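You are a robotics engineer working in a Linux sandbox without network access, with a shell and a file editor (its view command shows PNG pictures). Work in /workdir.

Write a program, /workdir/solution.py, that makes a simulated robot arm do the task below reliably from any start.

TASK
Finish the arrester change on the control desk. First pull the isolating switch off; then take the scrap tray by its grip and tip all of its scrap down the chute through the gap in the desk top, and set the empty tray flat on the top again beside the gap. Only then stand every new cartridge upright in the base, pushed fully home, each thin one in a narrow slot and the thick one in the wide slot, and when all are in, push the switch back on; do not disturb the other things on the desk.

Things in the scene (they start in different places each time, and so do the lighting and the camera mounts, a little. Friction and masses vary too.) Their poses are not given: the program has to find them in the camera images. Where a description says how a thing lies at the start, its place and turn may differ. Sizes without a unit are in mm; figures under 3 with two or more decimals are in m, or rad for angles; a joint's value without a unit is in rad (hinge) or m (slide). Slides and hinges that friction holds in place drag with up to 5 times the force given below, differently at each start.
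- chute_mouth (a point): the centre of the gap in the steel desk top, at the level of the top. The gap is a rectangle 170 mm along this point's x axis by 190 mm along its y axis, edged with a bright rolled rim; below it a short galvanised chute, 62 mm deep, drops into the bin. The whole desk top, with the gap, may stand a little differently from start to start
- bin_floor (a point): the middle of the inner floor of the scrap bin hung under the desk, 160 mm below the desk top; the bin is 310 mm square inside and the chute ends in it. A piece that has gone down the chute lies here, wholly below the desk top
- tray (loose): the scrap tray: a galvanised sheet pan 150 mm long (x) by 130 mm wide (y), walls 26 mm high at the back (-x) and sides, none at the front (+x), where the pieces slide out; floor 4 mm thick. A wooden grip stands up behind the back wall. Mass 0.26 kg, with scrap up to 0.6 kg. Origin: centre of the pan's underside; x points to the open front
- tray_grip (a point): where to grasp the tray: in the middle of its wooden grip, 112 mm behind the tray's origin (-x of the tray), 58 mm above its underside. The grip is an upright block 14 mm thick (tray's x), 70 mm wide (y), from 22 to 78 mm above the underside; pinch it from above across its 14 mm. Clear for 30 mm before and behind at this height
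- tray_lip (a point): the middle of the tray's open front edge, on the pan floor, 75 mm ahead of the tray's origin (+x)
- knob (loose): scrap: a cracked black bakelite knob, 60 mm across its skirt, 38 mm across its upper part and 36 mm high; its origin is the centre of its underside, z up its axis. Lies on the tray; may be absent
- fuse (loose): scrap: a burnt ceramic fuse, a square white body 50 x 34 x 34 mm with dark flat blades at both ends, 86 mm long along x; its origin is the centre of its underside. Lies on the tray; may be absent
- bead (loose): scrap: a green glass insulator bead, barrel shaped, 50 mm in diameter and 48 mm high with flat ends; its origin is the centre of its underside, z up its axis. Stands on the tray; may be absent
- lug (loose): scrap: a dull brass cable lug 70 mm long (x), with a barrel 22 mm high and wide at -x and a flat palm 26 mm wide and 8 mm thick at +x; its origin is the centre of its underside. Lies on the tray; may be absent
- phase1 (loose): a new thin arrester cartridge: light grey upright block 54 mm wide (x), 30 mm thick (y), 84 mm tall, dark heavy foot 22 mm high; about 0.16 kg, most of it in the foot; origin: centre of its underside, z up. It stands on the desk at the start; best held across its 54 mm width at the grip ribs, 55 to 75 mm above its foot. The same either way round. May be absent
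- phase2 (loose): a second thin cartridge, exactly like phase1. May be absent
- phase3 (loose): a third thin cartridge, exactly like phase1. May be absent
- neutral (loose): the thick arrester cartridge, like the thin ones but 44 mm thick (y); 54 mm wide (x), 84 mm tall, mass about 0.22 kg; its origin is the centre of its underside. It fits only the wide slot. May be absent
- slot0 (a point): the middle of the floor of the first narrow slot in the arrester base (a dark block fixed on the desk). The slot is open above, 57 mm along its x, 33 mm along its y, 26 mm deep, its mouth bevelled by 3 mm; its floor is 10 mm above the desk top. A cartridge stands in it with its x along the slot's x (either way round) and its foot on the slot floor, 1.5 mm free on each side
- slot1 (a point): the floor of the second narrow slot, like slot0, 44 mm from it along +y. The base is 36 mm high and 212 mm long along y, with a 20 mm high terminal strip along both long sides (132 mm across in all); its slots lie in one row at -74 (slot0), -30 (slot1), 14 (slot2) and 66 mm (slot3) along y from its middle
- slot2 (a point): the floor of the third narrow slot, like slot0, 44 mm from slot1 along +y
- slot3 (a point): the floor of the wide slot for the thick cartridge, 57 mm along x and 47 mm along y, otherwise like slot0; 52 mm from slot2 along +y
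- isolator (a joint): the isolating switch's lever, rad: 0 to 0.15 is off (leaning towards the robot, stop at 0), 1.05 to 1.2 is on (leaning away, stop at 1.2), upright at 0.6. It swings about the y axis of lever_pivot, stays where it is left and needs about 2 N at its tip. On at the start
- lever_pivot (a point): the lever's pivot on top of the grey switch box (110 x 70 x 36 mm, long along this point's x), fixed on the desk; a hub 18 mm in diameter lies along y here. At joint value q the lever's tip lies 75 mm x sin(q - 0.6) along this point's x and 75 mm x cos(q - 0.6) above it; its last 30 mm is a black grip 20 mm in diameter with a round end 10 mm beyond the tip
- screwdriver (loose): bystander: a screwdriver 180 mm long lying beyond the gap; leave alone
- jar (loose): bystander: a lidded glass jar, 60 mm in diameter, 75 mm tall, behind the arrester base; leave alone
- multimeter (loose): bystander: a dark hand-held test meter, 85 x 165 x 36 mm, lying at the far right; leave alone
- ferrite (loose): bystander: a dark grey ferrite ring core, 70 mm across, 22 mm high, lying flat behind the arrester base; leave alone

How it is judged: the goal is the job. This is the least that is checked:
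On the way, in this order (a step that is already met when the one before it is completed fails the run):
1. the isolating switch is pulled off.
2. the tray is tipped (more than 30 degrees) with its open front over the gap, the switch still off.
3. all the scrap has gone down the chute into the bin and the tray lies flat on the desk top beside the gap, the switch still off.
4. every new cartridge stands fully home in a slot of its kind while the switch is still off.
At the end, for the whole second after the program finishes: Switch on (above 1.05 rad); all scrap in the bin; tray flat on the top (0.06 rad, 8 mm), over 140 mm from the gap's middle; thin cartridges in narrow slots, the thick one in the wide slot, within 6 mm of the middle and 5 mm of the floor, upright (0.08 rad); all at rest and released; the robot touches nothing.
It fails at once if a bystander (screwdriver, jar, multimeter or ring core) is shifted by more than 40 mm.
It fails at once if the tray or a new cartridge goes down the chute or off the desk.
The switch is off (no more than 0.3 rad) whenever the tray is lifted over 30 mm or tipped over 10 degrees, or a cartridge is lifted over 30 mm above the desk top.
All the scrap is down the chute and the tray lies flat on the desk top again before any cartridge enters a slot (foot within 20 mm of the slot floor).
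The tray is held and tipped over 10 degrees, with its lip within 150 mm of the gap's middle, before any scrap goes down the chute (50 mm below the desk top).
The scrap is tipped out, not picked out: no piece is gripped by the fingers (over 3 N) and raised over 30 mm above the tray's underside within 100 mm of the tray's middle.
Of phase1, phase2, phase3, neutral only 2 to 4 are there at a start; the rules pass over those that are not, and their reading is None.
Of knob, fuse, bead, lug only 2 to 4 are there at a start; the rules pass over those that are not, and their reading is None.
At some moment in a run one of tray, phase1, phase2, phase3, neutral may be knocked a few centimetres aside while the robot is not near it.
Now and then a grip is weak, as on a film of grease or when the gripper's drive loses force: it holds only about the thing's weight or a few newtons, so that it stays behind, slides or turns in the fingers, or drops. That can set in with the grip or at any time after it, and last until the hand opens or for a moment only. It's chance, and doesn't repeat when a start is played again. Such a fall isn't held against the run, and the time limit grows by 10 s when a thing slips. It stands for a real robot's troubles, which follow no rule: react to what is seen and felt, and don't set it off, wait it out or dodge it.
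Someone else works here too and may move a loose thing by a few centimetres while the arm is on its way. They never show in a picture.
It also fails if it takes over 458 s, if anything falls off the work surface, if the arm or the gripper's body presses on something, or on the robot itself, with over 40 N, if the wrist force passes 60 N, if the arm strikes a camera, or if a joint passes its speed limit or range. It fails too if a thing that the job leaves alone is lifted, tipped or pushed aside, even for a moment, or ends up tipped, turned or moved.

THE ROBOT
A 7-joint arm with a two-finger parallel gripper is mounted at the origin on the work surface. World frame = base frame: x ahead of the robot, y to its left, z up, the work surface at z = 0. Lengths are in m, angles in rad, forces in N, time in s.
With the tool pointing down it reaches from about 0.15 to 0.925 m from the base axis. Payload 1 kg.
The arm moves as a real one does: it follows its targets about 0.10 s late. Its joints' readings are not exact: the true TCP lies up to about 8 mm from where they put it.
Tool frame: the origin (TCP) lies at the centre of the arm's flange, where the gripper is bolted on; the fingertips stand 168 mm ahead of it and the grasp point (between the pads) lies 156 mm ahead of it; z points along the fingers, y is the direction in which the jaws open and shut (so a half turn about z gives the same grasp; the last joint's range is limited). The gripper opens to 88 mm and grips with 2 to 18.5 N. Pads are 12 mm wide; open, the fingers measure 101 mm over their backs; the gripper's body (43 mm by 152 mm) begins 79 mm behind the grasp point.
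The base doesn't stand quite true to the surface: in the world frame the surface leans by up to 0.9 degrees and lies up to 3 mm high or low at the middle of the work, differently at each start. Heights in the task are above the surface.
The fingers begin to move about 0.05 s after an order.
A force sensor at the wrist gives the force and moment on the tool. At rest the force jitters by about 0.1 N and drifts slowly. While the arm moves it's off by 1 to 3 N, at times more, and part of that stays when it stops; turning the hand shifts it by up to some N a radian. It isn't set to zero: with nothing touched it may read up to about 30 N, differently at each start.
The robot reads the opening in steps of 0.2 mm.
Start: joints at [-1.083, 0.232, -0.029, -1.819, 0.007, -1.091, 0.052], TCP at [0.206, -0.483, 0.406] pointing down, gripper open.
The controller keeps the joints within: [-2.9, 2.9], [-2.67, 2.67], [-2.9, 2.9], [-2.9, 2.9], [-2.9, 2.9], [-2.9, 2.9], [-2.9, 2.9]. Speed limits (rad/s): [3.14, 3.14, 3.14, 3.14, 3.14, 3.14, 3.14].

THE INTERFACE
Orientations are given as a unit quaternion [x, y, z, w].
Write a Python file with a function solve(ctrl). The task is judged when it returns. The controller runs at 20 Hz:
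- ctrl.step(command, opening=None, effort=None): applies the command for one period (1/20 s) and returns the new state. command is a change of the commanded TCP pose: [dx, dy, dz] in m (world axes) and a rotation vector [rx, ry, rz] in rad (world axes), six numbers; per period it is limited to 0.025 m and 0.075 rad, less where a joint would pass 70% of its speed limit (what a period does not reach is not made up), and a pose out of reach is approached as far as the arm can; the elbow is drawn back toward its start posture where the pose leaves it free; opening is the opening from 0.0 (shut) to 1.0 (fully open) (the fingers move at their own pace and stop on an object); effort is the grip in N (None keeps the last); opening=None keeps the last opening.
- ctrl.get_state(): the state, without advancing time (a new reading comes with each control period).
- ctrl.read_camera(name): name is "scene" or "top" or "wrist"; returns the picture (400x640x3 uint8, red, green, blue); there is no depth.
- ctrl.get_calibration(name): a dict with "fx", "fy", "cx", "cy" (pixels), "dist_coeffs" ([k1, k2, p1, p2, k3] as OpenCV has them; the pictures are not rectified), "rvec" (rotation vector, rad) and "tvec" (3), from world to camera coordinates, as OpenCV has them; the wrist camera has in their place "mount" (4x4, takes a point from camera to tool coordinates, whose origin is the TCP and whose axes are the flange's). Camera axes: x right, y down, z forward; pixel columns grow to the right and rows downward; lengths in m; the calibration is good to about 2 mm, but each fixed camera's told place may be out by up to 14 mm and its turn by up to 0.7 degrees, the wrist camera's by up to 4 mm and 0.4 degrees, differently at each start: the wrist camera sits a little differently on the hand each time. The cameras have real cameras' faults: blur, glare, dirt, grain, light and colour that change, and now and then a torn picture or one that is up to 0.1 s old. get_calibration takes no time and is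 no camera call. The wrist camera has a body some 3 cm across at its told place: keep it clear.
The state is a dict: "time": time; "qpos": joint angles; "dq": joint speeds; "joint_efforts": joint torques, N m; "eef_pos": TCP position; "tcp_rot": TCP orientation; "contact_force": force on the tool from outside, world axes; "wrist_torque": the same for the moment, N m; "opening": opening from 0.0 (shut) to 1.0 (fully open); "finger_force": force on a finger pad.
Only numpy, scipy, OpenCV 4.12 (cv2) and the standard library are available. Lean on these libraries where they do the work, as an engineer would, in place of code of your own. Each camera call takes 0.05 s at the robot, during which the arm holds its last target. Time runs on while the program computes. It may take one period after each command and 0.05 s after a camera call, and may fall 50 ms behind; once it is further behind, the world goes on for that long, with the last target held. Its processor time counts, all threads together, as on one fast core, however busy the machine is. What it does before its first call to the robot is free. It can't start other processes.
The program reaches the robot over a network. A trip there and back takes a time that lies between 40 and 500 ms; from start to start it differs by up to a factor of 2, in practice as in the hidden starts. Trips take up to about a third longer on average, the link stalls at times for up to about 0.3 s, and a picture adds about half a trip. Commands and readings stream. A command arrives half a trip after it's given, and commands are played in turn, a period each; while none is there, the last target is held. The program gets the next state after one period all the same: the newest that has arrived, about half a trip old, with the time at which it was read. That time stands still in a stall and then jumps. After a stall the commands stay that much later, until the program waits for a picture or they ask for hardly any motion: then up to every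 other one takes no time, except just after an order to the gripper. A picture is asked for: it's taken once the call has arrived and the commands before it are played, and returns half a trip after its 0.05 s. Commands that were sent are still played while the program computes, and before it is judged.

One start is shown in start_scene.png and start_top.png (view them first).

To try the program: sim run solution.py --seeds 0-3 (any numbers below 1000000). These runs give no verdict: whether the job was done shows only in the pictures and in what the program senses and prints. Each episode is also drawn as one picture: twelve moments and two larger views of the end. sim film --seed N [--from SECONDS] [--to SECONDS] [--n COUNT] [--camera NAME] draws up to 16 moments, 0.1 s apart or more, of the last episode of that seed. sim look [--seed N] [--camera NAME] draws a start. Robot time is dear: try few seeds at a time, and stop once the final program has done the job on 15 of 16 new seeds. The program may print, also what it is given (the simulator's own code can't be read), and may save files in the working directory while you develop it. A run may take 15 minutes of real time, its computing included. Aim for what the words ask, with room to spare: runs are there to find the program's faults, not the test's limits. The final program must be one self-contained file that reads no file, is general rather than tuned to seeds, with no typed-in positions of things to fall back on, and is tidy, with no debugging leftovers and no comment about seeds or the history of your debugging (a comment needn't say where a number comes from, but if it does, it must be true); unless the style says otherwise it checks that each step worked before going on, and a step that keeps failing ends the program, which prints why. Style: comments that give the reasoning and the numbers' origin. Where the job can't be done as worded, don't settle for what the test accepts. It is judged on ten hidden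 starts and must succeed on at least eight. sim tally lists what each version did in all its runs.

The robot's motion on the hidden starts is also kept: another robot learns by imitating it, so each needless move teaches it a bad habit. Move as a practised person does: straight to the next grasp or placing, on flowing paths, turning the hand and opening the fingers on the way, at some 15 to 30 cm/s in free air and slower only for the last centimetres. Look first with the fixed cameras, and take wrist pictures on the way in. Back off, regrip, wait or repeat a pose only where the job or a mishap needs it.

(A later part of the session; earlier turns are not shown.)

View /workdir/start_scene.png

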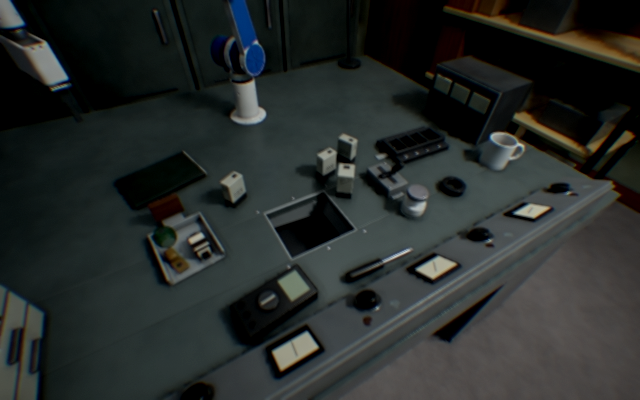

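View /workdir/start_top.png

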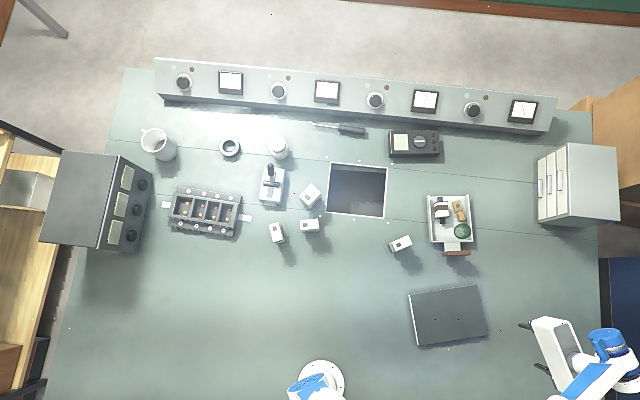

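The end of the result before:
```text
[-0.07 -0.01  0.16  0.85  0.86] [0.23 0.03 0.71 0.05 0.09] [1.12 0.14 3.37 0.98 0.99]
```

```bash
cd /workdir; python3 - <<'E'
import sys; sys.path.insert(0,'dev')
from ed import *
between('b_models.py','FAR_CARTRIDGE =','FALLEN_CARTRIDGE =','''CARTRIDGE = {thickness: cartridge_model(thickness) for thickness in (THIN, THICK)}
# The wrist camera may be so overexposed that the desk is as bright as a cartridge's top.
CARTRIDGE_ON_DESK = {thickness: cartridge_model(thickness, EITHER) for thickness in (THIN, THICK)}
''')
sub(D,'search, FAR_CARTRIDGE)','search, CARTRIDGE)')
sub(D,'refine(view, CARTRIDGE[thickness], peak.pose','refine(view, CARTRIDGE_ON_DESK[thickness], peak.pose')
sub(D,'search, CARTRIDGE, sides)','search, CARTRIDGE_ON_DESK, sides)')
E
cat src/e_desk.py; sed -n 1,250p src/g_job.py
```

```bash
cd /workdir; sed -n '251,$p' src/g_job.py
```

```text

# ------------------------------------------------------------------- what is on the desk

GAP_BOX = block(0, 0, 0, 0, 170, 190)
BASE_BOX = block(0, 0, 0, 36, 132, 212)
PAN_BOX, GRIP_BOX = block(0, 0, 0, 26, 150, 130), block(-112, 0, 0, 78, 14, 70)
SWITCH_BOX, LEVER_BOX = block(0, 0, 0, 36, 110, 70), block(0, 0, 0, 115, 106, 20)
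METER_BOX = block(0, 0, 0, 36, 85, 165)
KNOCK = 0.09                          # about the furthest a knock moves a thing


class Bulk:
    """What a box covers of the desk and how high it reaches; `doubt` widens it."""

    def __init__(self, T, box, doubt=0.0):
        corners = apply(T, corners_of(box))
        middle, size, turn = cv2.minAreaRect((corners[:, :2] / MM).astype(np.float32))
        self.to_local = inv(pose(*np.multiply(middle, MM), 0, np.radians(turn)))
        self.half, self.top, self.doubt = np.multiply(size, MM / 2), corners[:, 2].max(), doubt

    def distance(self, points):
        """Seen from above."""
        return np.linalg.norm(np.maximum(np.abs(apply(self.to_local, points)[..., :2]) - self.half, 0), axis=-1)


class Cartridge:
    def __init__(self, thickness, where):
        self.thickness, self.pose = thickness, where
        self.slot = None              # the slot it has been seated in
        self.doubt = 0.0              # how far it may have moved since it was last seen
        self.handled = False          # once it has been gripped it is certainly real
        self.lost_near = None         # the hand's place when it was missed
        self.put_off = 0              # how often the fingers could not get at it

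    @property
    def box(self):
        return block(0, 0, 0, 84, 54, self.thickness)

    @property
    def middle(self):
        return apply(self.pose, HEIGHT / 2 * Z)

    @property
    def standing(self):
        return lean_of(self.pose) < 0.12


def shows_window(view, T):
    """Shadows and corners of other things can mimic a cartridge's outline, but not its light top with a dark window."""
    window, plain = (apply(T, MM * np.array(list(itertools.product(xs, ys, [84]))))
                     for xs, ys in (((10, 14), (-2, 2)), ((-18, -10, -2, 23), (-7, 0, 7))))
    window, plain = (view.tones(spots)[~view.hidden(spots)] for spots in (window, plain))
    return len(window) > 0 and len(plain) > 0 and np.percentile(plain, 25) - window.mean() > 0.3


def resting(tip, thickness):
    """The pose of a cartridge turned by the rotation vector `tip` that touches z = 0 with its middle above the origin."""
    centred = rigid(tip) @ pose(z=-HEIGHT / 2)
    return pose(z=-apply(centred, corners_of(block(0, 0, 0, 84, 54, thickness)))[:, 2].min()) @ centred


def light_over_dark(view, T, thickness):
    """Whether a cartridge's body shows, and lighter than its foot."""
    def tones(spots):
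        spots = apply(T, MM * np.vstack([spots, np.multiply(spots, (-1, -1, 1))]))
        values = view.tones(spots)
        return values[~np.isnan(values) & ~view.hidden(spots, [(T, block(0, 0, 0, 83, 52, thickness - 2))])]

    rim = [(27, y * thickness) for y in (-0.3, 0, 0.3)] + [(x, thickness / 2) for x in (-16, 0, 16)]
    body = tones([(x, y, z) for x, y in rim for z in (27, 52, 78)] + [(x, y, 84) for x in (2, 22) for y in (-9, 9)])
    foot = tones([(x, y, z) for x, y in rim for z in (7, 15)])
    return len(body) >= 6 and (len(foot) < 4 or np.percentile(body, 80) > np.median(foot) + 0.2)


def fallen_candidates(view, thickness, near, radius, guesses, before=None):
    """Matches, best first, of a cartridge in any attitude, on the desk or propped on something up to
    36 mm high. What the same camera already showed in the view `before` is something else."""
    model = FALLEN_CARTRIDGE[thickness]

    def likely(T):
        return (light_over_dark(view, T, thickness)
                and (before is None or before.score(model, T, 1.5) < 0.75 * view.score(model, T, 1.5)))

    tips = [0 * X] + [angle * axis for axis in (X, Y) for angle in (0.35, 0.7, 1.1, np.pi / 2)]
    search = Search(view, near[:2] - radius, near[:2] + radius, 0.003, near[2], reach=0.06)
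    peaks = []
    for tip, lift in itertools.product(tips, (0.0, 0.017, 0.034)):
        attitudes = [pose(z=lift) @ turn @ resting(tip, thickness) for turn in turns(0, 2 * np.pi - 0.15, 0.15)]
        peaks += search.peaks(model, attitudes, 6, 0.012, sides=True)
    starts = itertools.islice(filter(likely, (p.pose for p in sorted(peaks, key=lambda p: -p.score))), 30)
    matches = [refine(view, model, T, ANYHOW, (14, 10, 6, 4, 2)) for T in [*starts, *guesses]]
    # The window on the top may be at either end.
    matches = [best_of([m, Match(m.pose @ pose(yaw=np.pi), view.score(model, m.pose @ pose(yaw=np.pi)))]) for m in matches]
    return sorted((m for m in matches if likely(m.pose)), key=lambda m: -m.score)


class Desk:
    """The poses of the things, kept up to date from the pictures."""

    def __init__(self, view):
        search = Search(view, (0.3, -0.55), (0.82, 0.55), 0.004)    # the desk within easy reach
        found = []
        for name, model, attitudes in (("gap", GAP, turns(-0.08, 0.08, 0.04)), ("base", BASE, turns(-0.48, 0.48, 0.06)),
                                       ("switch", SWITCH, turns(-0.6, 0.6, 0.1)), ("tray", TRAY, turns(0, 2 * np.pi, 0.09))):
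            match = best_of([refine(view, model, p.pose, FLAT, (2, 1.5)) for p in search.peaks(model, attitudes, 2, 0.05)])
            log(name, round(match.score, 2), show(match.pose))
            if match.score < 0.58:
                raise Mishap(f"the top camera does not show the {name}")
            found.append(match.pose)
        self.gap, self.base, self.switch, self.tray = found
        # The meter, to the far right of the gap, is the one bystander that the tray passes over.
        search = Search(view, self.gap[:2, 3] + (0.05, -0.35), self.gap[:2, 3] + (0.25, -0.05), 0.004, reach=0.1)
        self.meter = search.peaks(METER, turns(-0.6, 0.6, 0.07))[0].pose
        self.first_view = view
        self.cartridges = []
        self.update_from_top(view, sure=0.7)
        if len(self.cartridges) < 2:
            raise Mishap("the top camera shows fewer than two cartridges")

    @property
    def height(self):
        return self.gap[2, 3]

    @property
    def loose(self):
        return [c for c in self.cartridges if c.slot is None]

    def shift(self, by):
        for T in [self.gap, self.base, self.switch, self.tray, self.meter] + [c.pose for c in self.cartridges]:
            T[:3, 3] += by

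    def slot_pose(self, slot):
        return self.base @ pose(0, SLOT_Y[slot] * MM, SLOT_FLOOR)

    def free_slots(self, thickness):
        taken = {c.slot for c in self.cartridges}
        return [s for s in range(4) if s not in taken and (s == WIDE_SLOT) == (thickness == THICK)]

    def obstacles(self, without=None):
        """`without` is the thing in the hand: a cartridge or TRAY."""
        boxes = [(self.base, BASE_BOX), (self.switch, SWITCH_BOX), (self.switch, LEVER_BOX), (self.meter, METER_BOX)]
        if without is not TRAY:
            boxes += [(self.tray, PAN_BOX), (self.tray, GRIP_BOX)]
        return ([Bulk(*b) for b in boxes]
                + [Bulk(c.pose, c.box, c.doubt) for c in self.cartridges if c is not without])

    def wedged_poses(self):
        """A cartridge that falls askew on a slot's mouth comes to rest with one corner in it."""
        return [self.slot_pose(slot) @ rigid(side * 0.62 * Y, (-side * 0.013, 0, 0.016))
                for slot in range(4) for side in (-1, 1) if slot not in [c.slot for c in self.cartridges]]

    def erase_others(self, view, cartridge):
        for other in self.cartridges:
            if other is not cartridge and not other.doubt:
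                view.erase(other.pose, other.box)

    def has_room_for(self, cartridge, T):
        """Whether the cartridge's core, 6 mm in from its faces, is clear of everything solid at the pose T."""
        core = apply(T, MM * np.array(list(itertools.product((-21, 0, 21), (-9, 0, 9), range(6, 79, 8)))))
        solids = ([(self.base, b) for b in BASE.blocks] + [(self.switch, SWITCH_BOX)]
                  + [(c.pose, c.box) for c in self.cartridges if c is not cartridge and not c.doubt])
        return core[:, 2].min() > self.height - 0.004 and not any(
            np.all((apply(inv(where), core) > low) & (apply(inv(where), core) < high), axis=1).any() for where, (low, high) in solids)

    def standing_cartridges(self, view, search, models, sides=False):
        """(thickness, match) of each cartridge that stands on the desk, best first."""
        taken = [Bulk(self.base, BASE_BOX), Bulk(self.switch, SWITCH_BOX), Bulk(self.tray, PAN_BOX),
                 Bulk(self.gap, GAP_BOX), Bulk(self.meter, METER_BOX)]
        hits = [(thickness, peak) for thickness, model in models.items()
                for peak in search.peaks(model, turns(0, 2 * np.pi - 0.2, 0.21), 12, 0.02, sides)
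                if peak.score > 0.42 and min(b.distance(peak.pose[:3, 3]) for b in taken) > 0.004
                and shows_window(view, peak.pose)]
        found = []
        for thickness, peak in sorted(hits, key=lambda hit: -hit[1].score):
            if all(apart(peak.pose, other.pose) > 0.027 for _, other in found):
                found.append((thickness, peak))
        return found

    def update_from_top(self, view, held=None, sure=0.75):
        """The bystanders beyond the gap are left out: the meter's display looks much like a cartridge."""
        search = Search(view, (0.24, -0.5), (self.gap[0, 3] + 0.08, 0.55), 0.003, self.height, reach=0.04)
        hits = [(thickness, peak) for thickness, peak in self.standing_cartridges(view, search, CARTRIDGE)
                if peak.score > 0.8 or not view.hidden(apply(peak.pose, [HEIGHT * Z]))[0]]
        log("top:", *[f"[{t} {m.score:.2f} {np.round(m.pose[:2, 3] * 1e3)}]" for t, m in hits])
        self.merge([hit for hit in hits if not held or apart(hit[1].pose, held.pose) > 0.027],
                   [c for c in self.loose if c is not held], sure)

    def update_from_wrist(self, view, cartridge, radius):
        """Goes by the tops; if that does not find this cartridge, by the sides as well."""
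        search = Search(view, cartridge.middle[:2] - radius, cartridge.middle[:2] + radius, 0.002, self.height, reach=0.04)
        for sides in (False, True):
            hits = [(thickness, refine(view, CARTRIDGE_ON_DESK[thickness], peak.pose, STANDING))
                    for thickness, peak in self.standing_cartridges(view, search, CARTRIDGE_ON_DESK, sides)]
            log("wrist:", *[f"[{t} {m.score:.2f} {show(m.pose)}]" for t, m in hits])
            self.merge(hits, self.loose, 0.72)
            if not cartridge.doubt:
                break

    def merge(self, hits, known, sure):
        """Pairs sightings with known cartridges, nearest first. A faint sighting can only
        confirm a place; one scoring `sure` can also be a knocked or an overlooked cartridge."""
        hits, known = dict(enumerate(hits)), dict(enumerate(known))
        for distance, i, j in sorted((apart(m.pose, c.pose), i, j) for i, (_, m) in hits.items() for j, c in known.items()):
            if i in hits and j in known:
                (thickness, match), cartridge = hits[i], known[j]
                if thickness == cartridge.thickness:
                    same = (match.score > (0.5 if distance < 0.015 and not cartridge.handled else sure)
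                            and (distance < 0.15 or cartridge.handled))
                else:
                    same = match.score > sure and distance < 0.015 and not cartridge.handled
                if same:
                    cartridge.thickness, cartridge.pose, cartridge.doubt = thickness, match.pose, 0.0
                    del hits[i], known[j]
        for cartridge in known.values():
            cartridge.doubt = KNOCK
        if any(c.handled for c in self.loose):                      # one that has fallen can pass for a standing one
            return
        for thickness, match in hits.values():
            if match.score > sure and sum(c.thickness == thickness for c in self.loose) < len(self.free_slots(thickness)):
                self.cartridges.append(Cartridge(thickness, match.pose))


# -------------------------------------------------------------------------------- job

def retry(step, tries, what):
    """Runs a step until it gets through without a mishap."""
    for _ in range(tries):
        try:
            return step()
        except Mishap as mishap:
            print(f"{what}: {mishap}")
    raise Failure(f"{what} failed {tries} times")


class Work:
    """What the parts of the job share."""

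    def __init__(self, arm, desk):
        self.arm, self.desk = arm, desk

    def fly(self, goal, opening, rise=0.03):
        """Takes the empty hand to the goal, setting the jaws once it is clear, and looks."""
        if np.abs(goal - self.arm.stance).max() > 0.004:
            hop = np.linalg.norm((goal - self.arm.stance)[:2]) < 0.06 and self.arm.stance[2] > goal[2] - 0.01
            first, *rest = route(self.desk, line(self.arm.stance, goal), rise=0.0 if hop else rise)
            self.arm.follow([first + (opening,), *rest])
        else:
            self.arm.jaws(opening)
            self.arm.hold(8)
        view = self.arm.look()
        self.arm.catch_up()
        return view

    def stand_aside(self):
        """Draws the arm back to the robot's right, out of the top camera's way, and looks from there."""
        goal = upright(apply(pose(yaw=-1.1), (0.42, 0, 0.24)), -1.1)
        self.arm.follow(route(self.desk, line(self.arm.stance, goal), rise=0.06))
        self.arm.hold(3)
        return self.arm.look_from_top()

    def close(self):
        """The fingers take about as long to close as a picture takes, so the top camera is consulted meanwhile."""
        self.arm.jaws(0)
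        self.arm.hold(2)
        return self.arm.look_from_top()

    def holds(self, width):
        return abs(self.arm.opening - width) < 0.004

    def weak(self):
        return self.arm.state["finger_force"] < 0.75 * FIRM

    def grip_alarm(self, width, force_too=True):
        """Three bad readings in a row; the first after closing may still show the fingers on their way."""
        bad = set()

        def alarm():
            if self.holds(width) and not (force_too and self.weak()):
                bad.clear()
            else:
                bad.add(self.arm.state["time"])
            return len(bad) >= 3

        return alarm

    def set_down(self, path, down, width):
        """Lowers a thing that may have slid in the fingers; returns False if it is gone. Shut, empty fingers
        would press on its top, so the readings are awaited 30 mm up, where it can no longer slide out.
        The grip is then eased, to let the pads slide down it if it hangs low."""
        arm = self.arm

        def gone():
            return arm.opening < width - 0.004

        if path or arm.stance[2] > down[2] + 0.03:
            arm.follow(path + [(raised(down, 0.03), NEAR)], gone)
            arm.wait()
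        if gone():
            return False
        arm.jaws(0, 12)
        arm.follow([(raised(down, min(0.006, arm.stance[2] - down[2])), 0.06), (down, CONTACT)])
        arm.hold(2)
        return True

    def press_alarm(self, limit):
        """A push that lasts: a short one may be the thing sliding into place."""
        rest, pushes = self.arm.force[2], []

        def alarm():
            pushes.append(self.arm.force[2] - rest)
            return pushes[-1] > 2 * limit or min(pushes[-3:]) > limit

        return alarm


NARROW = 0.05                         # opening for the lever and the tray's grip
LEVER_TOLERANCE = 0.12                # rad from the stop; the task allows 0.15


class SwitchWork(Work):
    def __init__(self, arm, desk):
        super().__init__(arm, desk)
        self.angle = LEVER_ON
        self.registered = False       # whether the top camera has been tied to the arm yet

    def lever_angle(self, view):
        """Where on its arc the lever's round end is seen."""
        switch = self.desk.switch

        def grip(angle):
            tip = apply(switch, lever_tip(angle))
            sight, along = view.camera[:3, 3] - tip, tip - apply(switch, PIVOT_HEIGHT * Z)
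            attitude = Rotation.align_vectors([sight, along], [Z, X], (np.inf, 1))[0]
            along = attitude.inv().apply(along)
            return LEVER[max(0, round(np.arctan2(along[2], along[0]) / 0.1))], rigid(attitude.as_rotvec(), tip)

        likely = sorted(map(grip, np.arange(LEVER_OFF - 0.08, LEVER_ON + 0.1, 0.06)), key=lambda g: view.score(*g, 5))
        match = best_of([refine(view, *g, np.array([0, 0, 20, 4, 4, 2]) * MM, (8, 4, 2)) for g in likely[-2:]])
        angles = np.arange(LEVER_OFF - 0.15, LEVER_ON + 0.15, 0.005)
        misses = np.linalg.norm(view.project(apply(switch, [lever_tip(a) for a in angles]))
                                - view.project(match.pose[None, :3, 3]), axis=1)
        log("lever", round(angles[misses.argmin()], 3), round(match.score, 2), round(misses.min(), 1))
        if match.score < 0.55 or misses.min() > 16:
            raise Mishap("the lever is not to be seen")
        return np.clip(angles[misses.argmin()], LEVER_OFF, LEVER_ON)

    def at_lever(self, angle):
        switch = self.desk.switch
        yaw = min(reachable_yaws(switch[:3, 3], yaw_of(switch)), key=lambda y: abs(y - self.arm.stance[3]))
        return upright(apply(switch, lever_tip(angle)) + MM * Z, yaw)

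    def throw(self, goal):
        """Pinches the lever's round end, which can swivel between the pads, and follows its arc."""
        arm, desk = self.arm, self.desk
        view = self.fly(raised(self.at_lever(self.angle), 0.05), NARROW, 0.03 if self.registered else 0.0)
        match = find_near(view, SWITCH, desk.switch, 0.035, 0.1, 0.002, count=2)
        log("switch", round(match.score, 2), show(match.pose), np.round((match.pose - desk.switch)[:3, 3] * 1e3, 1))
        if match.score < 0.5:
            raise Mishap("the switch box is not to be seen")
        if not self.registered:
            # The top camera's error, up to 25 mm, is much the same all over the desk.
            error = match.pose[:3, 3] - desk.switch[:3, 3]
            desk.shift(error)
            arm.top_camera[:3, 3] += error
            self.registered = True
        desk.switch = match.pose
        self.angle = self.lever_angle(view)
        if abs(self.angle - goal) < LEVER_TOLERANCE:
            return
        beyond = goal + 0.06 * np.sign(goal - self.angle)           # 4.5 mm more, as the arm gives way under the drag
        arc = [self.at_lever(a) for a in np.linspace(self.angle, beyond, 14)]
        arm.follow([(raised(arc[0], 0.025), NEAR), (arc[0], NEAR)])
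        arm.jaws(0)
        arm.hold(5)
        arm.follow([(s, 0.1) for s in arc[1:-1]] + [(arc[-1], 0.05)])
        arm.hold(2)
        arm.jaws(NARROW)
        self.angle = goal
        self.angle = self.lever_angle(arm.look(4))
        if abs(self.angle - goal) > LEVER_TOLERANCE:
            raise Mishap("the lever stopped short")


GRIP_THICKNESS = 14 * MM
TRAY_GRASP_HEIGHT = 48 * MM           # deep, so that the whole 40 mm pad bears the tray's moment
TRAY_LIFT = 0.045                     # the pads just clear the grip, so a tray that stays behind is neither dragged nor dropped
TIP_ANGLE = np.radians(52)            # steep enough for friction up to 1.25


class TrayWork(Work):
    def __init__(self, arm, desk):
        super().__init__(arm, desk)
        self.grasp = None             # the hand's pose in the tray's frame
        self.tare = None              # the wrist's force and moment with the hand empty
        self.poured = False
        self.dropped = False

    def plan(self):
        """Chooses the grasp; returns the tray's heading over the gap and the hand's yaws at the grasp and there.
        Pouring to the left keeps the tray off the cartridges and is preferred; pouring away
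        from the robot serves where the last joint cannot turn that far."""
        desk = self.desk
        options = []
        for heading, side, penalty in ((np.pi / 2, -1, 0.0), (0.0, -1, 2.0), (0.0, 1, 2.0)):
            end = yaw_of(desk.gap) + heading + side * np.pi / 2
            for yaw in reachable_yaws(apply(desk.tray, GRIP_X * X), yaw_of(desk.tray) + side * np.pi / 2, 2 * np.pi):
                options.append((abs(yaw - end) + 0.3 * abs(yaw - self.arm.stance[3]) + penalty, side, heading, yaw, end))
        _, side, heading, yaw, end = min(options)
        self.grasp = pose(GRIP_X, 0, TRAY_GRASP_HEIGHT, side * np.pi / 2)
        return heading, yaw, end

    def locate(self, view, radius, turn):
        """A tray that has slipped may rest on something or hang in the gap."""
        tray = self.desk.tray
        match = find_near(view, TRAY, pose(*tray[:2, 3], self.desk.height, yaw_of(tray)), radius, turn, 0.004, count=4)
        if self.dropped and match.score < 0.75:
            search = Search(view, tray[:2, 3] - radius, tray[:2, 3] + radius, 0.004, self.desk.height, 0.15)
            yaws = turns(yaw_of(tray) - min(turn, 0.6), yaw_of(tray) + min(turn, 0.6), 0.08)
            peaks = [search.peaks(TRAY, [pose(z=z) @ yaw @ rigid((roll, pitch, 0)) for yaw in yaws])[0]
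                     for pitch, roll, z in [(p, 0, z) for p in (-0.5, -0.25, 0.25, 0.5, 0.8) for z in (-0.02, 0.01, 0.04)]
                     + [(0, r, 0.065 * abs(r)) for r in (-0.6, -0.3, 0.3, 0.6)]]
            peaks.sort(key=lambda p: -p.score)
            match = best_of([refine(view, TRAY, p.pose, ANYHOW, (10, 8, 4, 2)) for p in [match] + peaks[:6]])
        log("tray", round(match.score, 2), show(match.pose), np.round((match.pose - tray)[:3, 3] * 1e3, 1))
        return match

    def take(self):
        arm, desk = self.arm, self.desk
        heading, yaw, end = self.plan()
        hover = stance_of(desk.tray @ self.grasp @ pose(z=0.07), yaw)
        match = self.locate(self.fly(hover, NARROW), KNOCK, 0.7)
        if match.score < 0.55:
            match = self.locate(self.stand_aside(), 0.2, np.pi)
            if match.score > 0.55:
                desk.tray = match.pose
            raise Mishap("the tray is not where it was")
        desk.tray, self.tare = match.pose, (arm.force, arm.moment)
        at = stance_of(desk.tray @ self.grasp, yaw)
        if np.linalg.norm((stance_of(desk.tray @ self.grasp @ pose(z=0.07), yaw) - hover)[:2]) > 0.06 or not reachable(at):
            raise Mishap("the tray has been moved")
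        above = [stance_of(desk.tray @ self.grasp @ pose(z=z), yaw) for z in (0.058, 0.01)]
        if not arm.follow([(above[0], NEAR), (above[1], NEAR), (at, 0.07)], self.press_alarm(10)):
            raise Mishap("the fingers met something on the way down")
        desk.update_from_top(self.close())
        return heading, end

    def load_alarm(self):
        """A greasy grip shows only in the load. Lifted and level, a tray with scrap pulls with at
        least 3.5 N and 0.35 N m; the sensor drifts, so both must be missing for 0.2 s."""
        arm, missing = self.arm, [False]

        def alarm():
            tray = arm.hand @ inv(self.grasp)
            missing.append(tray[2, 3] > self.desk.tray[2, 3] + 0.02 and lean_of(tray) < 0.1
                           and self.tare[0][2] - arm.force[2] < 2.5 and (arm.moment - self.tare[1]) @ tray[:3, 1] < 0.15)
            return all(missing[-4:])

        return alarm

    def carry(self, path, laden=False):
        loose, unloaded = self.grip_alarm(GRIP_THICKNESS), self.load_alarm()
        if self.arm.follow(path, lambda: loose() or laden and unloaded()):
            return
        arm, desk = self.arm, self.desk
        self.dropped = True
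        tray = arm.hand @ inv(self.grasp)
        log("TRAY ALARM", show(tray), round(arm.opening * 1e3, 1), arm.state["finger_force"])
        if arm.opening < GRIP_THICKNESS - 0.004 or not self.set_down(*self.way_down(urgent=True), GRIP_THICKNESS):
            desk.tray = pose(*tray[:2, 3], desk.height, yaw_of(tray))
        arm.jaws(NARROW)
        arm.hold(5)
```

```text
        raise Mishap("the grip on the tray gave way")

    def pour(self, heading, end):
        """The lip goes 40 mm past the near rim, leaving 130 mm for the pieces to fall in, and stays low."""
        arm, desk = self.arm, self.desk
        lip = desk.gap @ pose(yaw=heading) @ pose(0.04 - GAP_SIZE[int(heading > 0)] / 2, 0, 0.02)
        tipped = np.array([stance_of(lip @ rigid(tilt * Y) @ pose(-LIP_X) @ self.grasp, end)
                           for tilt in np.linspace(0, TIP_ANGLE, 14)])
        body = apply(inv(self.grasp), TRAY_UNDERSIDE)
        tipped[:, 2] = np.maximum(tipped[:, 2], clear_heights(desk, tipped, body, TRAY, 0.018))
        # The first 12 degrees, too few for anything to slide, blend with the end of the carry.
        stances = np.vstack([line(arm.stance, tipped[0], pivot=inv(self.grasp)[:3, 3]), tipped[1:4]])
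        self.carry(route(desk, stances, body, TRAY, TRAY_LIFT, 0.18, 0.018) + [(s, 0.1) for s in tipped[4:]], laden=True)
        view = arm.look(4)
        self.poured = self.is_bare(view, self.in_hand(view))
        if not self.poured:
            print("pouring: scrap seems to be left on the tray, shaking it")
            self.carry([(tipped[-4], FREE), (tipped[-1], FREE)] * 2)
            arm.hold(10)

    def in_hand(self, view):
        """The tray's pose. If it has slid or swung between the pads, the grasp is corrected."""
        hand = self.arm.hand
        starts = [hand @ rigid(swing * Y) @ pose(z=-slide) @ inv(self.grasp)
                  for swing in np.arange(-6, 7) * 0.05 for slide in np.arange(7) * 0.006]
        starts.sort(key=lambda T: view.score(TRAY, T, 4))
        planned, *others = [refine(view, TRAY, T, np.array([0.04, 0.01, 0.01, 0.002, 0.004, 0.005]))
                            for T in [hand @ inv(self.grasp)] + starts[-2:]]
        match = best_of(others) if best_of(others).score > max(0.55, planned.score + 0.1) else planned
        grasp = inv(match.pose) @ hand
        log("tray in hand", round(planned.score, 2), round(match.score, 2), show(grasp))
        if match.score > 0.55 and (grasp[2, 3] > TRAY_GRASP_HEIGHT + 0.004 or lean_of(grasp) > 0.05):
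            self.grasp = grasp
        return match.pose

    def is_bare(self, view, tray):
        """Counts points on a 2 mm grid over the pan's floor that lie on an edge; a piece makes over a hundred."""
        floor = apply(tray, MM * np.array(list(itertools.product(range(-54, 66, 2), range(-38, 39, 2), [4]))))
        floor = floor[~view.hidden(floor)]
        if len(floor) < 500:
            return False
        slope, noise = view.slopes[GREY]
        slope = cv2.remap(slope, view.project(floor).astype(np.float32)[None], None, cv2.INTER_LINEAR)[0]
        log("bare?", np.sum(np.linalg.norm(slope, axis=1) > max(0.08, 2.5 * noise)))
        return np.sum(np.linalg.norm(slope, axis=1) > max(0.08, 2.5 * noise)) < 85

    def way_down(self, urgent=False):
        """The path to above the nearest clear place for the tray beside the gap, and the stance there.
        In urgency any clear place will do."""
        arm, desk = self.arm, self.desk
        now = stance_pose(arm.stance) @ inv(self.grasp)
        # The strip to the right of the gap, level with its near half, is free of the desk's other things.
        # At 250 mm from the gap the tray is still more than 140 mm from it after a knock.
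        spots = [apply(desk.gap, (x, y, 0))[:2] for x in np.arange(-0.15, -0.04, 0.02) for y in np.arange(-0.41, -0.24, 0.02)]
        bulks = desk.obstacles(TRAY) + [Bulk(desk.gap, GAP_BOX)]

        def cost(T):
            points = apply(T, TRAY_UNDERSIDE)
            room = min(b.distance(points).min() - b.doubt / 3 for b in bulks)
            return apart(T, now) + 20 * max(0, (0.008 if urgent else 0.045) - room)

        desk.tray = min((pose(*spot, desk.tray[2, 3], yaw_of(now)) for spot in spots + [now[:2, 3]] * urgent), key=cost)
        down = stance_of(desk.tray @ self.grasp, arm.stance[3])
        if apart(desk.tray, now) < 0.005:
            return [], down
        stances = line(arm.stance, raised(down, 0.03), pivot=inv(self.grasp)[:3, 3])
        return route(desk, stances, apply(inv(self.grasp), TRAY_UNDERSIDE), TRAY, speed=0.24), down

    def lies_beside_gap(self, match):
        log("down", round(match.score, 2), show(match.pose))
        return match.score > 0.45 and lean_of(match.pose) < 0.05 and apart(match.pose, self.desk.gap) > 0.17

    def empty(self):
        arm, desk = self.arm, self.desk
        heading, end = self.take()
        if not self.poured:
            self.pour(heading, end)
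        else:
            self.carry([(raised(arm.stance, TRAY_LIFT), NEAR)])
        path, down = self.way_down()
        self.carry(path + [(raised(down, 0.006), NEAR), (raised(down, -0.002), CONTACT)])
        arm.hold(1)
        arm.jaws(NARROW)
        view = arm.look()
        match = refine(view, TRAY, desk.tray, np.array([0.012, 0.012, 0.01, 0.003, 0.003, 0.003]), (10, 5, 2))
        if not self.lies_beside_gap(match):
            self.dropped = True
            raise Mishap("the tray does not lie flat beside the gap")
        self.poured = self.poured or self.is_bare(view, match.pose)
        if not self.poured:
            raise Mishap("scrap is still on the tray")


RIB_HEIGHT = 63 * MM                  # where the cartridges are held
FOOT_HOVER = 46 * MM                  # above the slot's floor; from here one picture shows both the foot and the slot
# Where to aim from the slot's middle: the middle as felt by touching the slot's walls, and a
# hair towards the robot, as the arm drifts outwards under load and slides off that rim by itself.
AIM = np.array([-0.7, 0.2, 0]) * MM


class CartridgeWork(Work):
    def __init__(self, arm, desk):
        super().__init__(arm, desk)
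        self.aim = AIM

    def slot_for(self, cartridge):
        """The free slot furthest to the left, so that later cartridges need not pass over this one."""
        return self.desk.free_slots(cartridge.thickness)[-1]

    def yaw_at_slot(self, cartridge, yaw):
        """(cost, yaw): little turning from `yaw`, and the camera rather over the middle of the base."""
        slot = self.slot_for(cartridge)
        return min((abs(end - yaw) + 15 * np.sin(end) * SLOT_Y[slot] * MM, end)
                   for end in reachable_yaws(self.desk.slot_pose(slot)[:3, 3], yaw_of(self.desk.base) + np.pi / 2))

    def hover(self, cartridge):
        """Above the cartridge with the fingertips 26 mm clear of its top, or higher for a wider view."""
        middle = cartridge.middle
        if cartridge.handled or not cartridge.standing:
            return upright(np.r_[middle[:2], self.desk.height + 0.165], np.clip(self.arm.stance[3], -1.5, 1.5))
        yaw = min(reachable_yaws(middle, yaw_of(cartridge.pose) + np.pi / 2),
                  key=lambda y: abs(y - self.arm.stance[3]) + self.yaw_at_slot(cartridge, y)[0])
        return upright(middle + 0.08 * Z, yaw)

    def rib_grasp(self, cartridge):
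        """(stance, opening) for the grasp across the width, or None if a neighbour is in the fingers' way."""
        if not cartridge.standing:
            return None
        yaw = min(reachable_yaws(cartridge.middle, yaw_of(cartridge.pose) + np.pi / 2),
                  key=lambda y: 2 * abs(y - self.arm.stance[3]) + self.yaw_at_slot(cartridge, y)[0])
        bulks = self.desk.obstacles(cartridge)
        for aside, opening in itertools.product((0, 0.006, -0.006), (0.074, 0.066, 0.061)):
            stance = upright(apply(cartridge.pose, (0, aside, RIB_HEIGHT)), yaw)
            if room_for_hand(self.desk, bulks, stance_pose(stance), opening) > 0.002:
                return stance, opening
        return None

    def next_cartridge(self):
        """The nearest, but one that has fallen first and one that is hemmed in last."""
        return min(self.desk.loose, key=lambda c: np.linalg.norm(c.middle[:2] - self.arm.stance[:2])
                   + (-1 if c.handled else self.rib_grasp(c) is None) + 3 * c.put_off)

    def seat_next(self):
        if not self.desk.loose:
            return
        cartridge = self.next_cartridge()
        self.find(cartridge)
        if cartridge.slot is not None:
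            return
        grasp = self.rib_grasp(cartridge)
        if grasp is None:
            self.stand_clear(cartridge)
            raise Mishap("a cartridge had to be put in the clear first")
        held = self.pick(cartridge, *grasp)
        self.insert(cartridge, self.bring_to_slot(cartridge, held))

    def find(self, cartridge):
        """Hovers over the cartridge and measures it."""
        desk = self.desk
        view = self.fly(self.hover(cartridge), STROKE, 0.04)
        desk.update_from_wrist(view, cartridge, 0.17 if cartridge.handled else 0.11)
        if cartridge.doubt and not self.find_fallen(cartridge, view):
            self.find_from_top(cartridge)
            raise Mishap("a cartridge is not where it was")
        for slot in desk.free_slots(cartridge.thickness):
            if self.is_home(cartridge.pose, slot):                  # it fell straight in
                cartridge.pose, cartridge.slot = desk.slot_pose(slot), slot
        if np.linalg.norm(cartridge.middle[:2] - self.arm.stance[:2]) > 0.12:
            raise Mishap("a cartridge has been moved")

    def find_fallen(self, cartridge, view):
        """Off the desk's level, or leaning, its distance is vague in one picture, so a second is taken 80 mm away."""
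        arm, desk = self.arm, self.desk
        desk.erase_others(view, cartridge)
        matches = fallen_candidates(view, cartridge.thickness, np.r_[arm.stance[:2], desk.height], 0.15,
                                    [cartridge.pose, *desk.wedged_poses()])
        log("fallen?", *[f"{m.score:.2f} {show(m.pose)}" for m in matches[:2]])
        if not matches or matches[0].score < 0.55:
            return False
        middle, hand = apply(matches[0].pose, HEIGHT / 2 * Z), arm.stance
        if np.linalg.norm(middle[:2] - hand[:2]) < 0.08:            # otherwise moving over it makes the distance
            across = stance_pose(hand)[:3, 1]
            middle = hand[:3] + 0.08 * across * np.sign(across @ (middle - hand[:3]))
        second = self.fly(np.r_[middle[:2], hand[2:]], STROKE, 0.0)
        for each in (view, second):
            each.blocked += [(desk.base, b) for b in BASE.blocks] + [(c.pose, c.box) for c in desk.cartridges if c.slot is not None]
        model, sight = FALLEN_CARTRIDGE[cartridge.thickness], view.camera[:3, 3]
        starts = [pose(*(m.pose[:3, 3] - sight) * share) @ m.pose for m in matches[:4] for share in (-0.06, 0, 0.06)]
        matches = [refine(view, model, T, ANYHOW, (12, 8, 4, 2), [second]) for T in starts]
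        match = best_of([Match(None, 0.0)] + [m for m in matches if desk.has_room_for(cartridge, m.pose)])
        log("two views", round(best_of(matches).score, 2), round(match.score, 2), show(match.pose) if match.score else "")
        if match.score < 0.62:
            return False
        cartridge.pose, cartridge.doubt = match.pose, 0.0
        return True

    def find_from_top(self, cartridge):
        """Only says where to hover next."""
        desk = self.desk
        view = self.stand_aside()
        desk.update_from_top(view)
        if cartridge.doubt:
            near = cartridge.middle if cartridge.lost_near is None else cartridge.lost_near
            desk.erase_others(view, cartridge)
            matches = fallen_candidates(view, cartridge.thickness, np.r_[near[:2], desk.height], 0.22,
                                        desk.wedged_poses(), desk.first_view)
            log("top fallen?", *[f"{m.score:.2f} {show(m.pose)}" for m in matches[:2]])
            if matches and matches[0].score > 0.55:
                cartridge.pose, cartridge.lost_near = matches[0].pose, near
            elif cartridge.handled:
                cartridge.pose = pose(*near[:2], desk.height)
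            else:
                desk.cartridges.remove(cartridge)                   # neither camera bears out the first sighting

    def is_home(self, T, slot):
        off = inv(self.desk.slot_pose(slot)) @ T
        return np.linalg.norm(off[:2, 3]) < 0.005 and off[2, 3] < 0.004 and lean_of(off) < 0.06

    def pick(self, cartridge, stance, opening, speed=NEAR):
        """Comes in along the fingers and grips; returns the cartridge's pose in the hand."""
        arm = self.arm
        hand = stance_pose(stance)
        before = stance_of(hand @ pose(z=0.05), stance[3])
        near = np.linalg.norm((before - arm.stance)[:2]) < 0.02 and np.abs(before - arm.stance)[3:].max() < 0.2
        path = [(before, NEAR)] if near else route(self.desk, line(arm.stance, before), without=cartridge, speed=0.2, headroom=0.01)
        arm.jaws(opening)
        if not arm.follow(path + [(stance, speed)], self.press_alarm(10)):
            arm.follow([(before, NEAR)])
            raise Mishap("the fingers met something on the way down")
        self.desk.update_from_top(self.close(), cartridge)
        cartridge.handled = True
        return inv(hand) @ cartridge.pose

    def in_hand(self, view, cartridge, held):
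        """The cartridge's pose in the hand. Flat pads leave it free only to slide and to swing."""
        hand, model = self.arm.hand, CARTRIDGE[cartridge.thickness]
        match = refine(view, model, hand @ held, np.array([0.012, 0.004, 0.005, 0.002, 0.002, 0.003]))
        if match.score < 0.72:
            starts = [hand @ rigid(swing * Y) @ pose(x, 0, z) @ pose(0, held[1, 3], -RIB_HEIGHT, yaw_of(held))
                      for swing in np.arange(-6, 7) * 0.1 for x in np.arange(-3, 4) * 0.003 for z in np.arange(-7, 8) * 0.004]
            starts.sort(key=lambda T: view.score(model, T, 4))
            other = best_of([refine(view, model, T, np.array([0.08, 0.004, 0.005, 0.002, 0.004, 0.005])) for T in starts[-8:]])
            log("shifted?", round(match.score, 2), round(other.score, 2), show(inv(hand) @ other.pose))
            if other.score > match.score + 0.1:
                match = other
        log("held", round(match.score, 2), show(inv(hand) @ match.pose), round(self.arm.opening * 1e3, 1))
        cartridge.pose = match.pose
        return inv(hand) @ match.pose

    def lost(self, cartridge):
        """The hand was moving, so its place is only where to start looking."""
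        cartridge.lost_near = self.arm.hand[:3, 3]
        cartridge.pose, cartridge.doubt = pose(*cartridge.lost_near[:2], self.desk.height), KNOCK
        self.arm.jaws(STROKE)
        return Mishap("a cartridge slipped out of the fingers")

    def look_at_held(self, cartridge, settle):
        view = self.arm.look(settle)
        if not self.holds(WIDTH):
            raise self.lost(cartridge)
        return view

    def bring_to_slot(self, cartridge, held):
        """The last 20 mm are straight down: a sideways stop leaves the arm swaying by a millimetre."""
        arm, desk = self.arm, self.desk
        mind_force = True
        for _ in range(6):
            goal = upright(desk.slot_pose(self.slot_for(cartridge))[:3, 3] + (FOOT_HOVER - held[2, 3]) * Z,
                           self.yaw_at_slot(cartridge, arm.stance[3])[1])
            # 50 mm straight up takes the fingers off a cartridge that stays behind without toppling it.
            rise = max(0.0, 0.05 - ((stance_pose(arm.stance) @ held)[2, 3] - desk.height))
            path = route(desk, line_past_gap(desk, arm.stance, raised(goal, 0.02)),
                         apply(held, underside(cartridge.box)), cartridge, rise) + [(goal, 0.1)]
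            if arm.follow(path, self.grip_alarm(WIDTH, mind_force)):
                return held
            log("CARTRIDGE ALARM", show(arm.hand), round(arm.opening * 1e3, 1), arm.state["finger_force"])
            if not self.holds(WIDTH):
                raise self.lost(cartridge)
            if not (self.weak() and self.regrip(cartridge, held)):
                # With no room below, the slot is as near a safe place as any.
                held = self.in_hand(self.look_at_held(cartridge, 2), cartridge, held)
                mind_force = not self.weak()
        raise Failure("the grip on a cartridge keeps giving way")

    def regrip(self, cartridge, held):
        """Stands the cartridge on the desk straight below, if there is room, and grips it afresh."""
        arm, desk = self.arm, self.desk
        now = stance_pose(arm.stance) @ held
        below = pose(*now[:2, 3], desk.height, yaw_of(now))
        if apart(below, cartridge.pose) < 0.01 and cartridge.pose[2, 3] < desk.height + 0.012:
            below[2, 3] = cartridge.pose[2, 3]                      # back where it was measured standing
        bulks, down = desk.obstacles(cartridge), stance_of(below @ inv(held), arm.stance[3])
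        edge = apply(below, underside(cartridge.box, 0.01))
        if (min(b.distance(edge).min() for b in bulks + [Bulk(desk.gap, GAP_BOX)]) < 0.004
                or room_for_hand(desk, bulks, stance_pose(down), WIDTH + 0.008) < 0.001):
            return False
        print("seating: the grip is weak, taking it again")
        if not self.set_down([], down, WIDTH):
            raise self.lost(cartridge)
        cartridge.pose = below
        arm.jaws(WIDTH + 0.008)
        arm.hold(5)
        desk.update_from_top(self.close(), cartridge)
        return True

    def insert(self, cartridge, held):
        arm, desk = self.arm, self.desk
        slot, aim = self.slot_for(cartridge), self.aim.copy()
        for _ in range(7):
            view = self.look_at_held(cartridge, 4)
            arm.catch_up()
            held = self.in_hand(view, cartridge, held)
            # Held by its last 10 mm it rocks in the pads, and the camera no longer sees its foot.
            if lean_of(held) > 0.25 or not 0.045 < -held[2, 3] < HEIGHT - 0.01:
                self.put_down(cartridge, held, WIDTH, self.landing(cartridge, held, WIDTH, arm.stance, [0 * X]))
                raise Mishap("a cartridge has shifted too far in the fingers")
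            view.blocked += [(c.pose, c.box + np.outer((-1, 1), (MM, MM, MM))) for c in desk.cartridges]
            match = find_near(view, BASE, desk.base, 0.02, 0.04, 0.002, np.array([0.006, 0.006, 0.03, 0.01, 0.01, 0.004]))
            log("base", round(match.score, 2), show(match.pose), np.round((match.pose - desk.base)[:3, 3] * 1e3, 1))
            if match.score < 0.45:
                continue
            desk.base = match.pose
            half_turns = round((yaw_of(cartridge.pose) - yaw_of(desk.base)) / np.pi)
            home = desk.slot_pose(slot) @ pose(*aim, half_turns * np.pi)
            at = stance_of(home @ inv(held), arm.stance[3]) + arm.lag
            if np.linalg.norm((at - arm.stance)[4:]) > 0.045:       # it has swung: straighten it, then measure afresh
                arm.follow([(raised(at, FOOT_HOVER), 0.08)])
                continue
            at[4:] = arm.stance[4:]                                 # a lesser lean is mostly measuring error
            at[:3] += home[:3, 3] - (stance_pose(at - arm.lag) @ held)[:3, 3]
            touch = self.enter(at, held)
            if touch is not None:
                print("seating: the cartridge caught on the slot's rim")
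                touch = touch @ desk.base[:3, :3] / (WIDTH, cartridge.thickness * MM, np.inf)
                side = np.abs(touch).argmax()
                aim[side] -= 1.3 * MM * np.sign(touch[side])        # about the play on each side
            elif self.push_home(cartridge, at, held, slot):
                self.aim = (self.aim + aim) / 2                     # part of a miss comes back with the next cartridge
                return
            arm.follow([(raised(at, FOOT_HOVER), 0.1)])
        raise Failure("a cartridge does not go into its slot")

    def enter(self, at, held):
        """Lowers the foot 6 mm into the slot's mouth and feels whether it went in. The bevel hardly guides,
        and pressing on would swing the cartridge in the pads. Returns None, or where the foot caught."""
        arm = self.arm
        force, moment, foot = arm.force, arm.moment, (stance_pose(at - arm.lag) @ held)[2, 3]
        arm.follow([(raised(at, 0.039), 0.06), (raised(at, 0.03), 0.045), (raised(at, 0.0195), CONTACT)])
        for _ in range(LATEST):
            push = arm.force - force
            if push[2] < 4 and (arm.hand @ held)[2, 3] < foot + 0.022:
                return None
            arm.hold(1)
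        log("caught", np.round(push, 1), round(((arm.hand @ held)[2, 3] - foot) * 1e3, 1))
        lever = (arm.hand @ held)[:3, 3] - arm.state["eef_pos"]
        return np.cross(Z, arm.moment - moment - np.cross(lever, push)) / max(push[2], 1)

    def push_home(self, cartridge, at, held, slot):
        """Presses 1.5 mm past the floor, checks in a picture that the cartridge is home, and lets go."""
        arm, desk = self.arm, self.desk
        arm.follow([(raised(at, 0.005), 0.06), (raised(at, -0.0015), CONTACT)], self.press_alarm(10))
        view = self.look_at_held(cartridge, 1)
        view.blocked += [(desk.base, b) for b in BASE.blocks] + [(c.pose, c.box) for c in desk.cartridges if c.slot is not None]
        match = refine(view, CARTRIDGE[cartridge.thickness], arm.hand @ held, np.array([0.01, 0.004, 0.005, 0.002, 0.002, 0.003]))
        log("seated", round(match.score, 2), show(inv(desk.slot_pose(slot)) @ match.pose), np.round(np.degrees(at[4:]), 1))
        if match.score < 0.5 or not self.is_home(match.pose, slot):
            print("seating: the cartridge is not home")
            return False
        cartridge.pose, cartridge.slot = desk.slot_pose(slot), slot
        arm.jaws(0.074)
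        arm.hold(2)
        return True

    def clear_spots(self, cartridge):
        """Places on the robot's side of the gap with room all round, nearest first."""
        desk = self.desk
        spots = np.array([apply(desk.gap, (x, y, 0)) for x in np.arange(-0.28, -0.15, 0.03) for y in np.arange(-0.06, 0.4, 0.03)])
        room = np.min([b.distance(spots) for b in desk.obstacles(cartridge) + [Bulk(desk.gap, GAP_BOX)]], axis=0)
        return spots[np.argsort(np.linalg.norm(spots - cartridge.middle, axis=1) + 10 * np.maximum(0, 0.07 - room))]

    def landing(self, cartridge, held, width, start, tips):
        """The stance that lays the cartridge, held like this, in the clear in one of the attitudes `tips`."""
        bulks = self.desk.obstacles(cartridge)
        hands = [resting(tip, cartridge.thickness) @ inv(held) for tip in tips]
        hands = [turn @ hand for hand in hands if lean_of(hand) < 1.2 for turn in turns(0, 2 * np.pi - 0.5, 0.53)]
        for spot in self.clear_spots(cartridge)[:3] if hands else ():
            stances = [stance_of(pose(*spot) @ hand, start[3]) for hand in hands]
            for down in sorted(stances, key=lambda s: np.linalg.norm((s - start)[3:]) + np.linalg.norm(s[4:])):
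                if (reachable(down) and room_for_hand(self.desk, bulks, stance_pose(down), width + 0.02) > 0.002
                        and all(map(reachable, line(start, down)[::4]))):
                    return down
        return None

    def put_down(self, cartridge, held, width, down):
        arm, desk = self.arm, self.desk
        if down is None:
            raise Failure("there is no room to put a cartridge down")
        body = np.vstack([apply(held, corners_of(cartridge.box)), HAND_OUTLINE])
        speed = 0.1 if lean_of(stance_pose(down)) > 0.3 else NEAR   # with the hand leaning, the wrist's joints turn fast
        path = route(desk, line_past_gap(desk, arm.stance, raised(down, 0.03)), body, cartridge, 0.02, speed)
        if not self.set_down(path, down, width):
            raise self.lost(cartridge)
        cartridge.pose = stance_pose(down) @ held
        arm.jaws(width + 0.02)
        arm.hold(5)
        arm.follow([(stance_of(stance_pose(down) @ pose(z=0.06), down[3]), NEAR)])

    def odd_grasps(self, cartridge):
        """Yields (stance, opening, width) for every way of getting the fingers round the cartridge, easiest first."""
        desk, bulks = self.desk, self.desk.obstacles(cartridge)
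        options = []
        for axis, side, slant in itertools.product(range(3), (-1, 1), np.arange(-5, 6) * 0.16):
            across, width = side * cartridge.pose[:3, axis], (WIDTH, cartridge.thickness * MM, HEIGHT)[axis]
            if abs(across[2]) > 0.65:
                continue
            attitude = rigid(Rotation.align_vectors([across, Z], [Y, Z], (np.inf, 1))[0].as_rotvec()) @ rigid(slant * Y)
            for height, lift in itertools.product((0.066, 0.052, 0.038) if axis < 2 else (HEIGHT / 2,), (0.004, 0.012)):
                x, y, z = apply(cartridge.pose, height * Z)
                hand = pose(x, y, z + lift) @ attitude
                # A leaning wrist must keep away from the tall things behind the base and to its left.
                wrist = apply(hand, 0.2 * Z)
                if lean_of(hand) < 0.35 or wrist[0] < desk.gap[0, 3] and wrist[1] < desk.base[1, 3] + 0.08:
                    stance = stance_of(hand, np.arctan2(y, x))
                    awkward = (lean_of(hand) ** 2 + 0.1 * abs(stance[3] - self.arm.stance[3]) + 5 * (0.066 - height)
                               + 30 * lift + (axis == 2))
                    options += [(awkward + 20 * (0.02 - play), stance, min(width + play, STROKE), width) for play in (0.02, 0.01)]
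        for awkward, stance, opening, width in sorted(options, key=lambda o: o[0]):
            if reachable(stance) and room_for_hand(desk, bulks, stance_pose(stance), opening) > 0.002:
                yield stance, opening, width, awkward

    def stand_clear(self, cartridge):
        """Takes a fallen or hemmed-in cartridge any way it can be had and stands it in the clear, the hand
        leaning one way to take it and the other to let go. Failing that, it is laid there for a second go."""
        grasps = list(self.odd_grasps(cartridge))
        lying = [sign * np.pi / 2 * axis for axis in (X, Y) for sign in (-1, 1)]

        def lean_to_stand(grasp):
            return lean_of(inv(cartridge.pose) @ stance_pose(grasp[0]))

        def lean_shared(grasp):
            return grasp[3] + lean_to_stand(grasp) ** 2

        for tips, choice in (([0 * X], sorted(grasps, key=lean_shared)), (lying, grasps)):
            for stance, opening, width, _ in choice[:60]:
                down = self.landing(cartridge, inv(stance_pose(stance)) @ cartridge.pose, width, stance, tips)
                if down is not None:
                    log("stand clear", len(tips), np.round(stance, 2), np.round(down, 2), opening)
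                    held = self.pick(cartridge, stance, opening, CONTACT)
                    self.arm.follow([(raised(stance_of(stance_pose(stance) @ pose(z=0.02), stance[3]), 0.015), 0.08)])
                    self.put_down(cartridge, held, width, down)
                    return
        cartridge.put_off += 1
        raise Mishap("the fingers cannot get at a cartridge")


def do_job(ctrl):
    arm = Arm(ctrl)
    desk = retry(lambda: Desk(arm.look_from_top()), 4, "survey")
    arm.calibrate_wrist_camera()
    switch, tray, cartridges = SwitchWork(arm, desk), TrayWork(arm, desk), CartridgeWork(arm, desk)
    retry(lambda: switch.throw(LEVER_OFF), 5, "switching off")
    retry(tray.empty, 7, "emptying the tray")
    while desk.loose:
        retry(cartridges.seat_next, 12, "seating")
    retry(lambda: switch.throw(LEVER_ON), 5, "switching on")
    arm.follow([(raised(arm.stance, 0.05), NEAR)])


def solve(ctrl):
    try:
        do_job(ctrl)
        print("Done.")
    except Failure as failure:
        print("Stopped:", failure)
```

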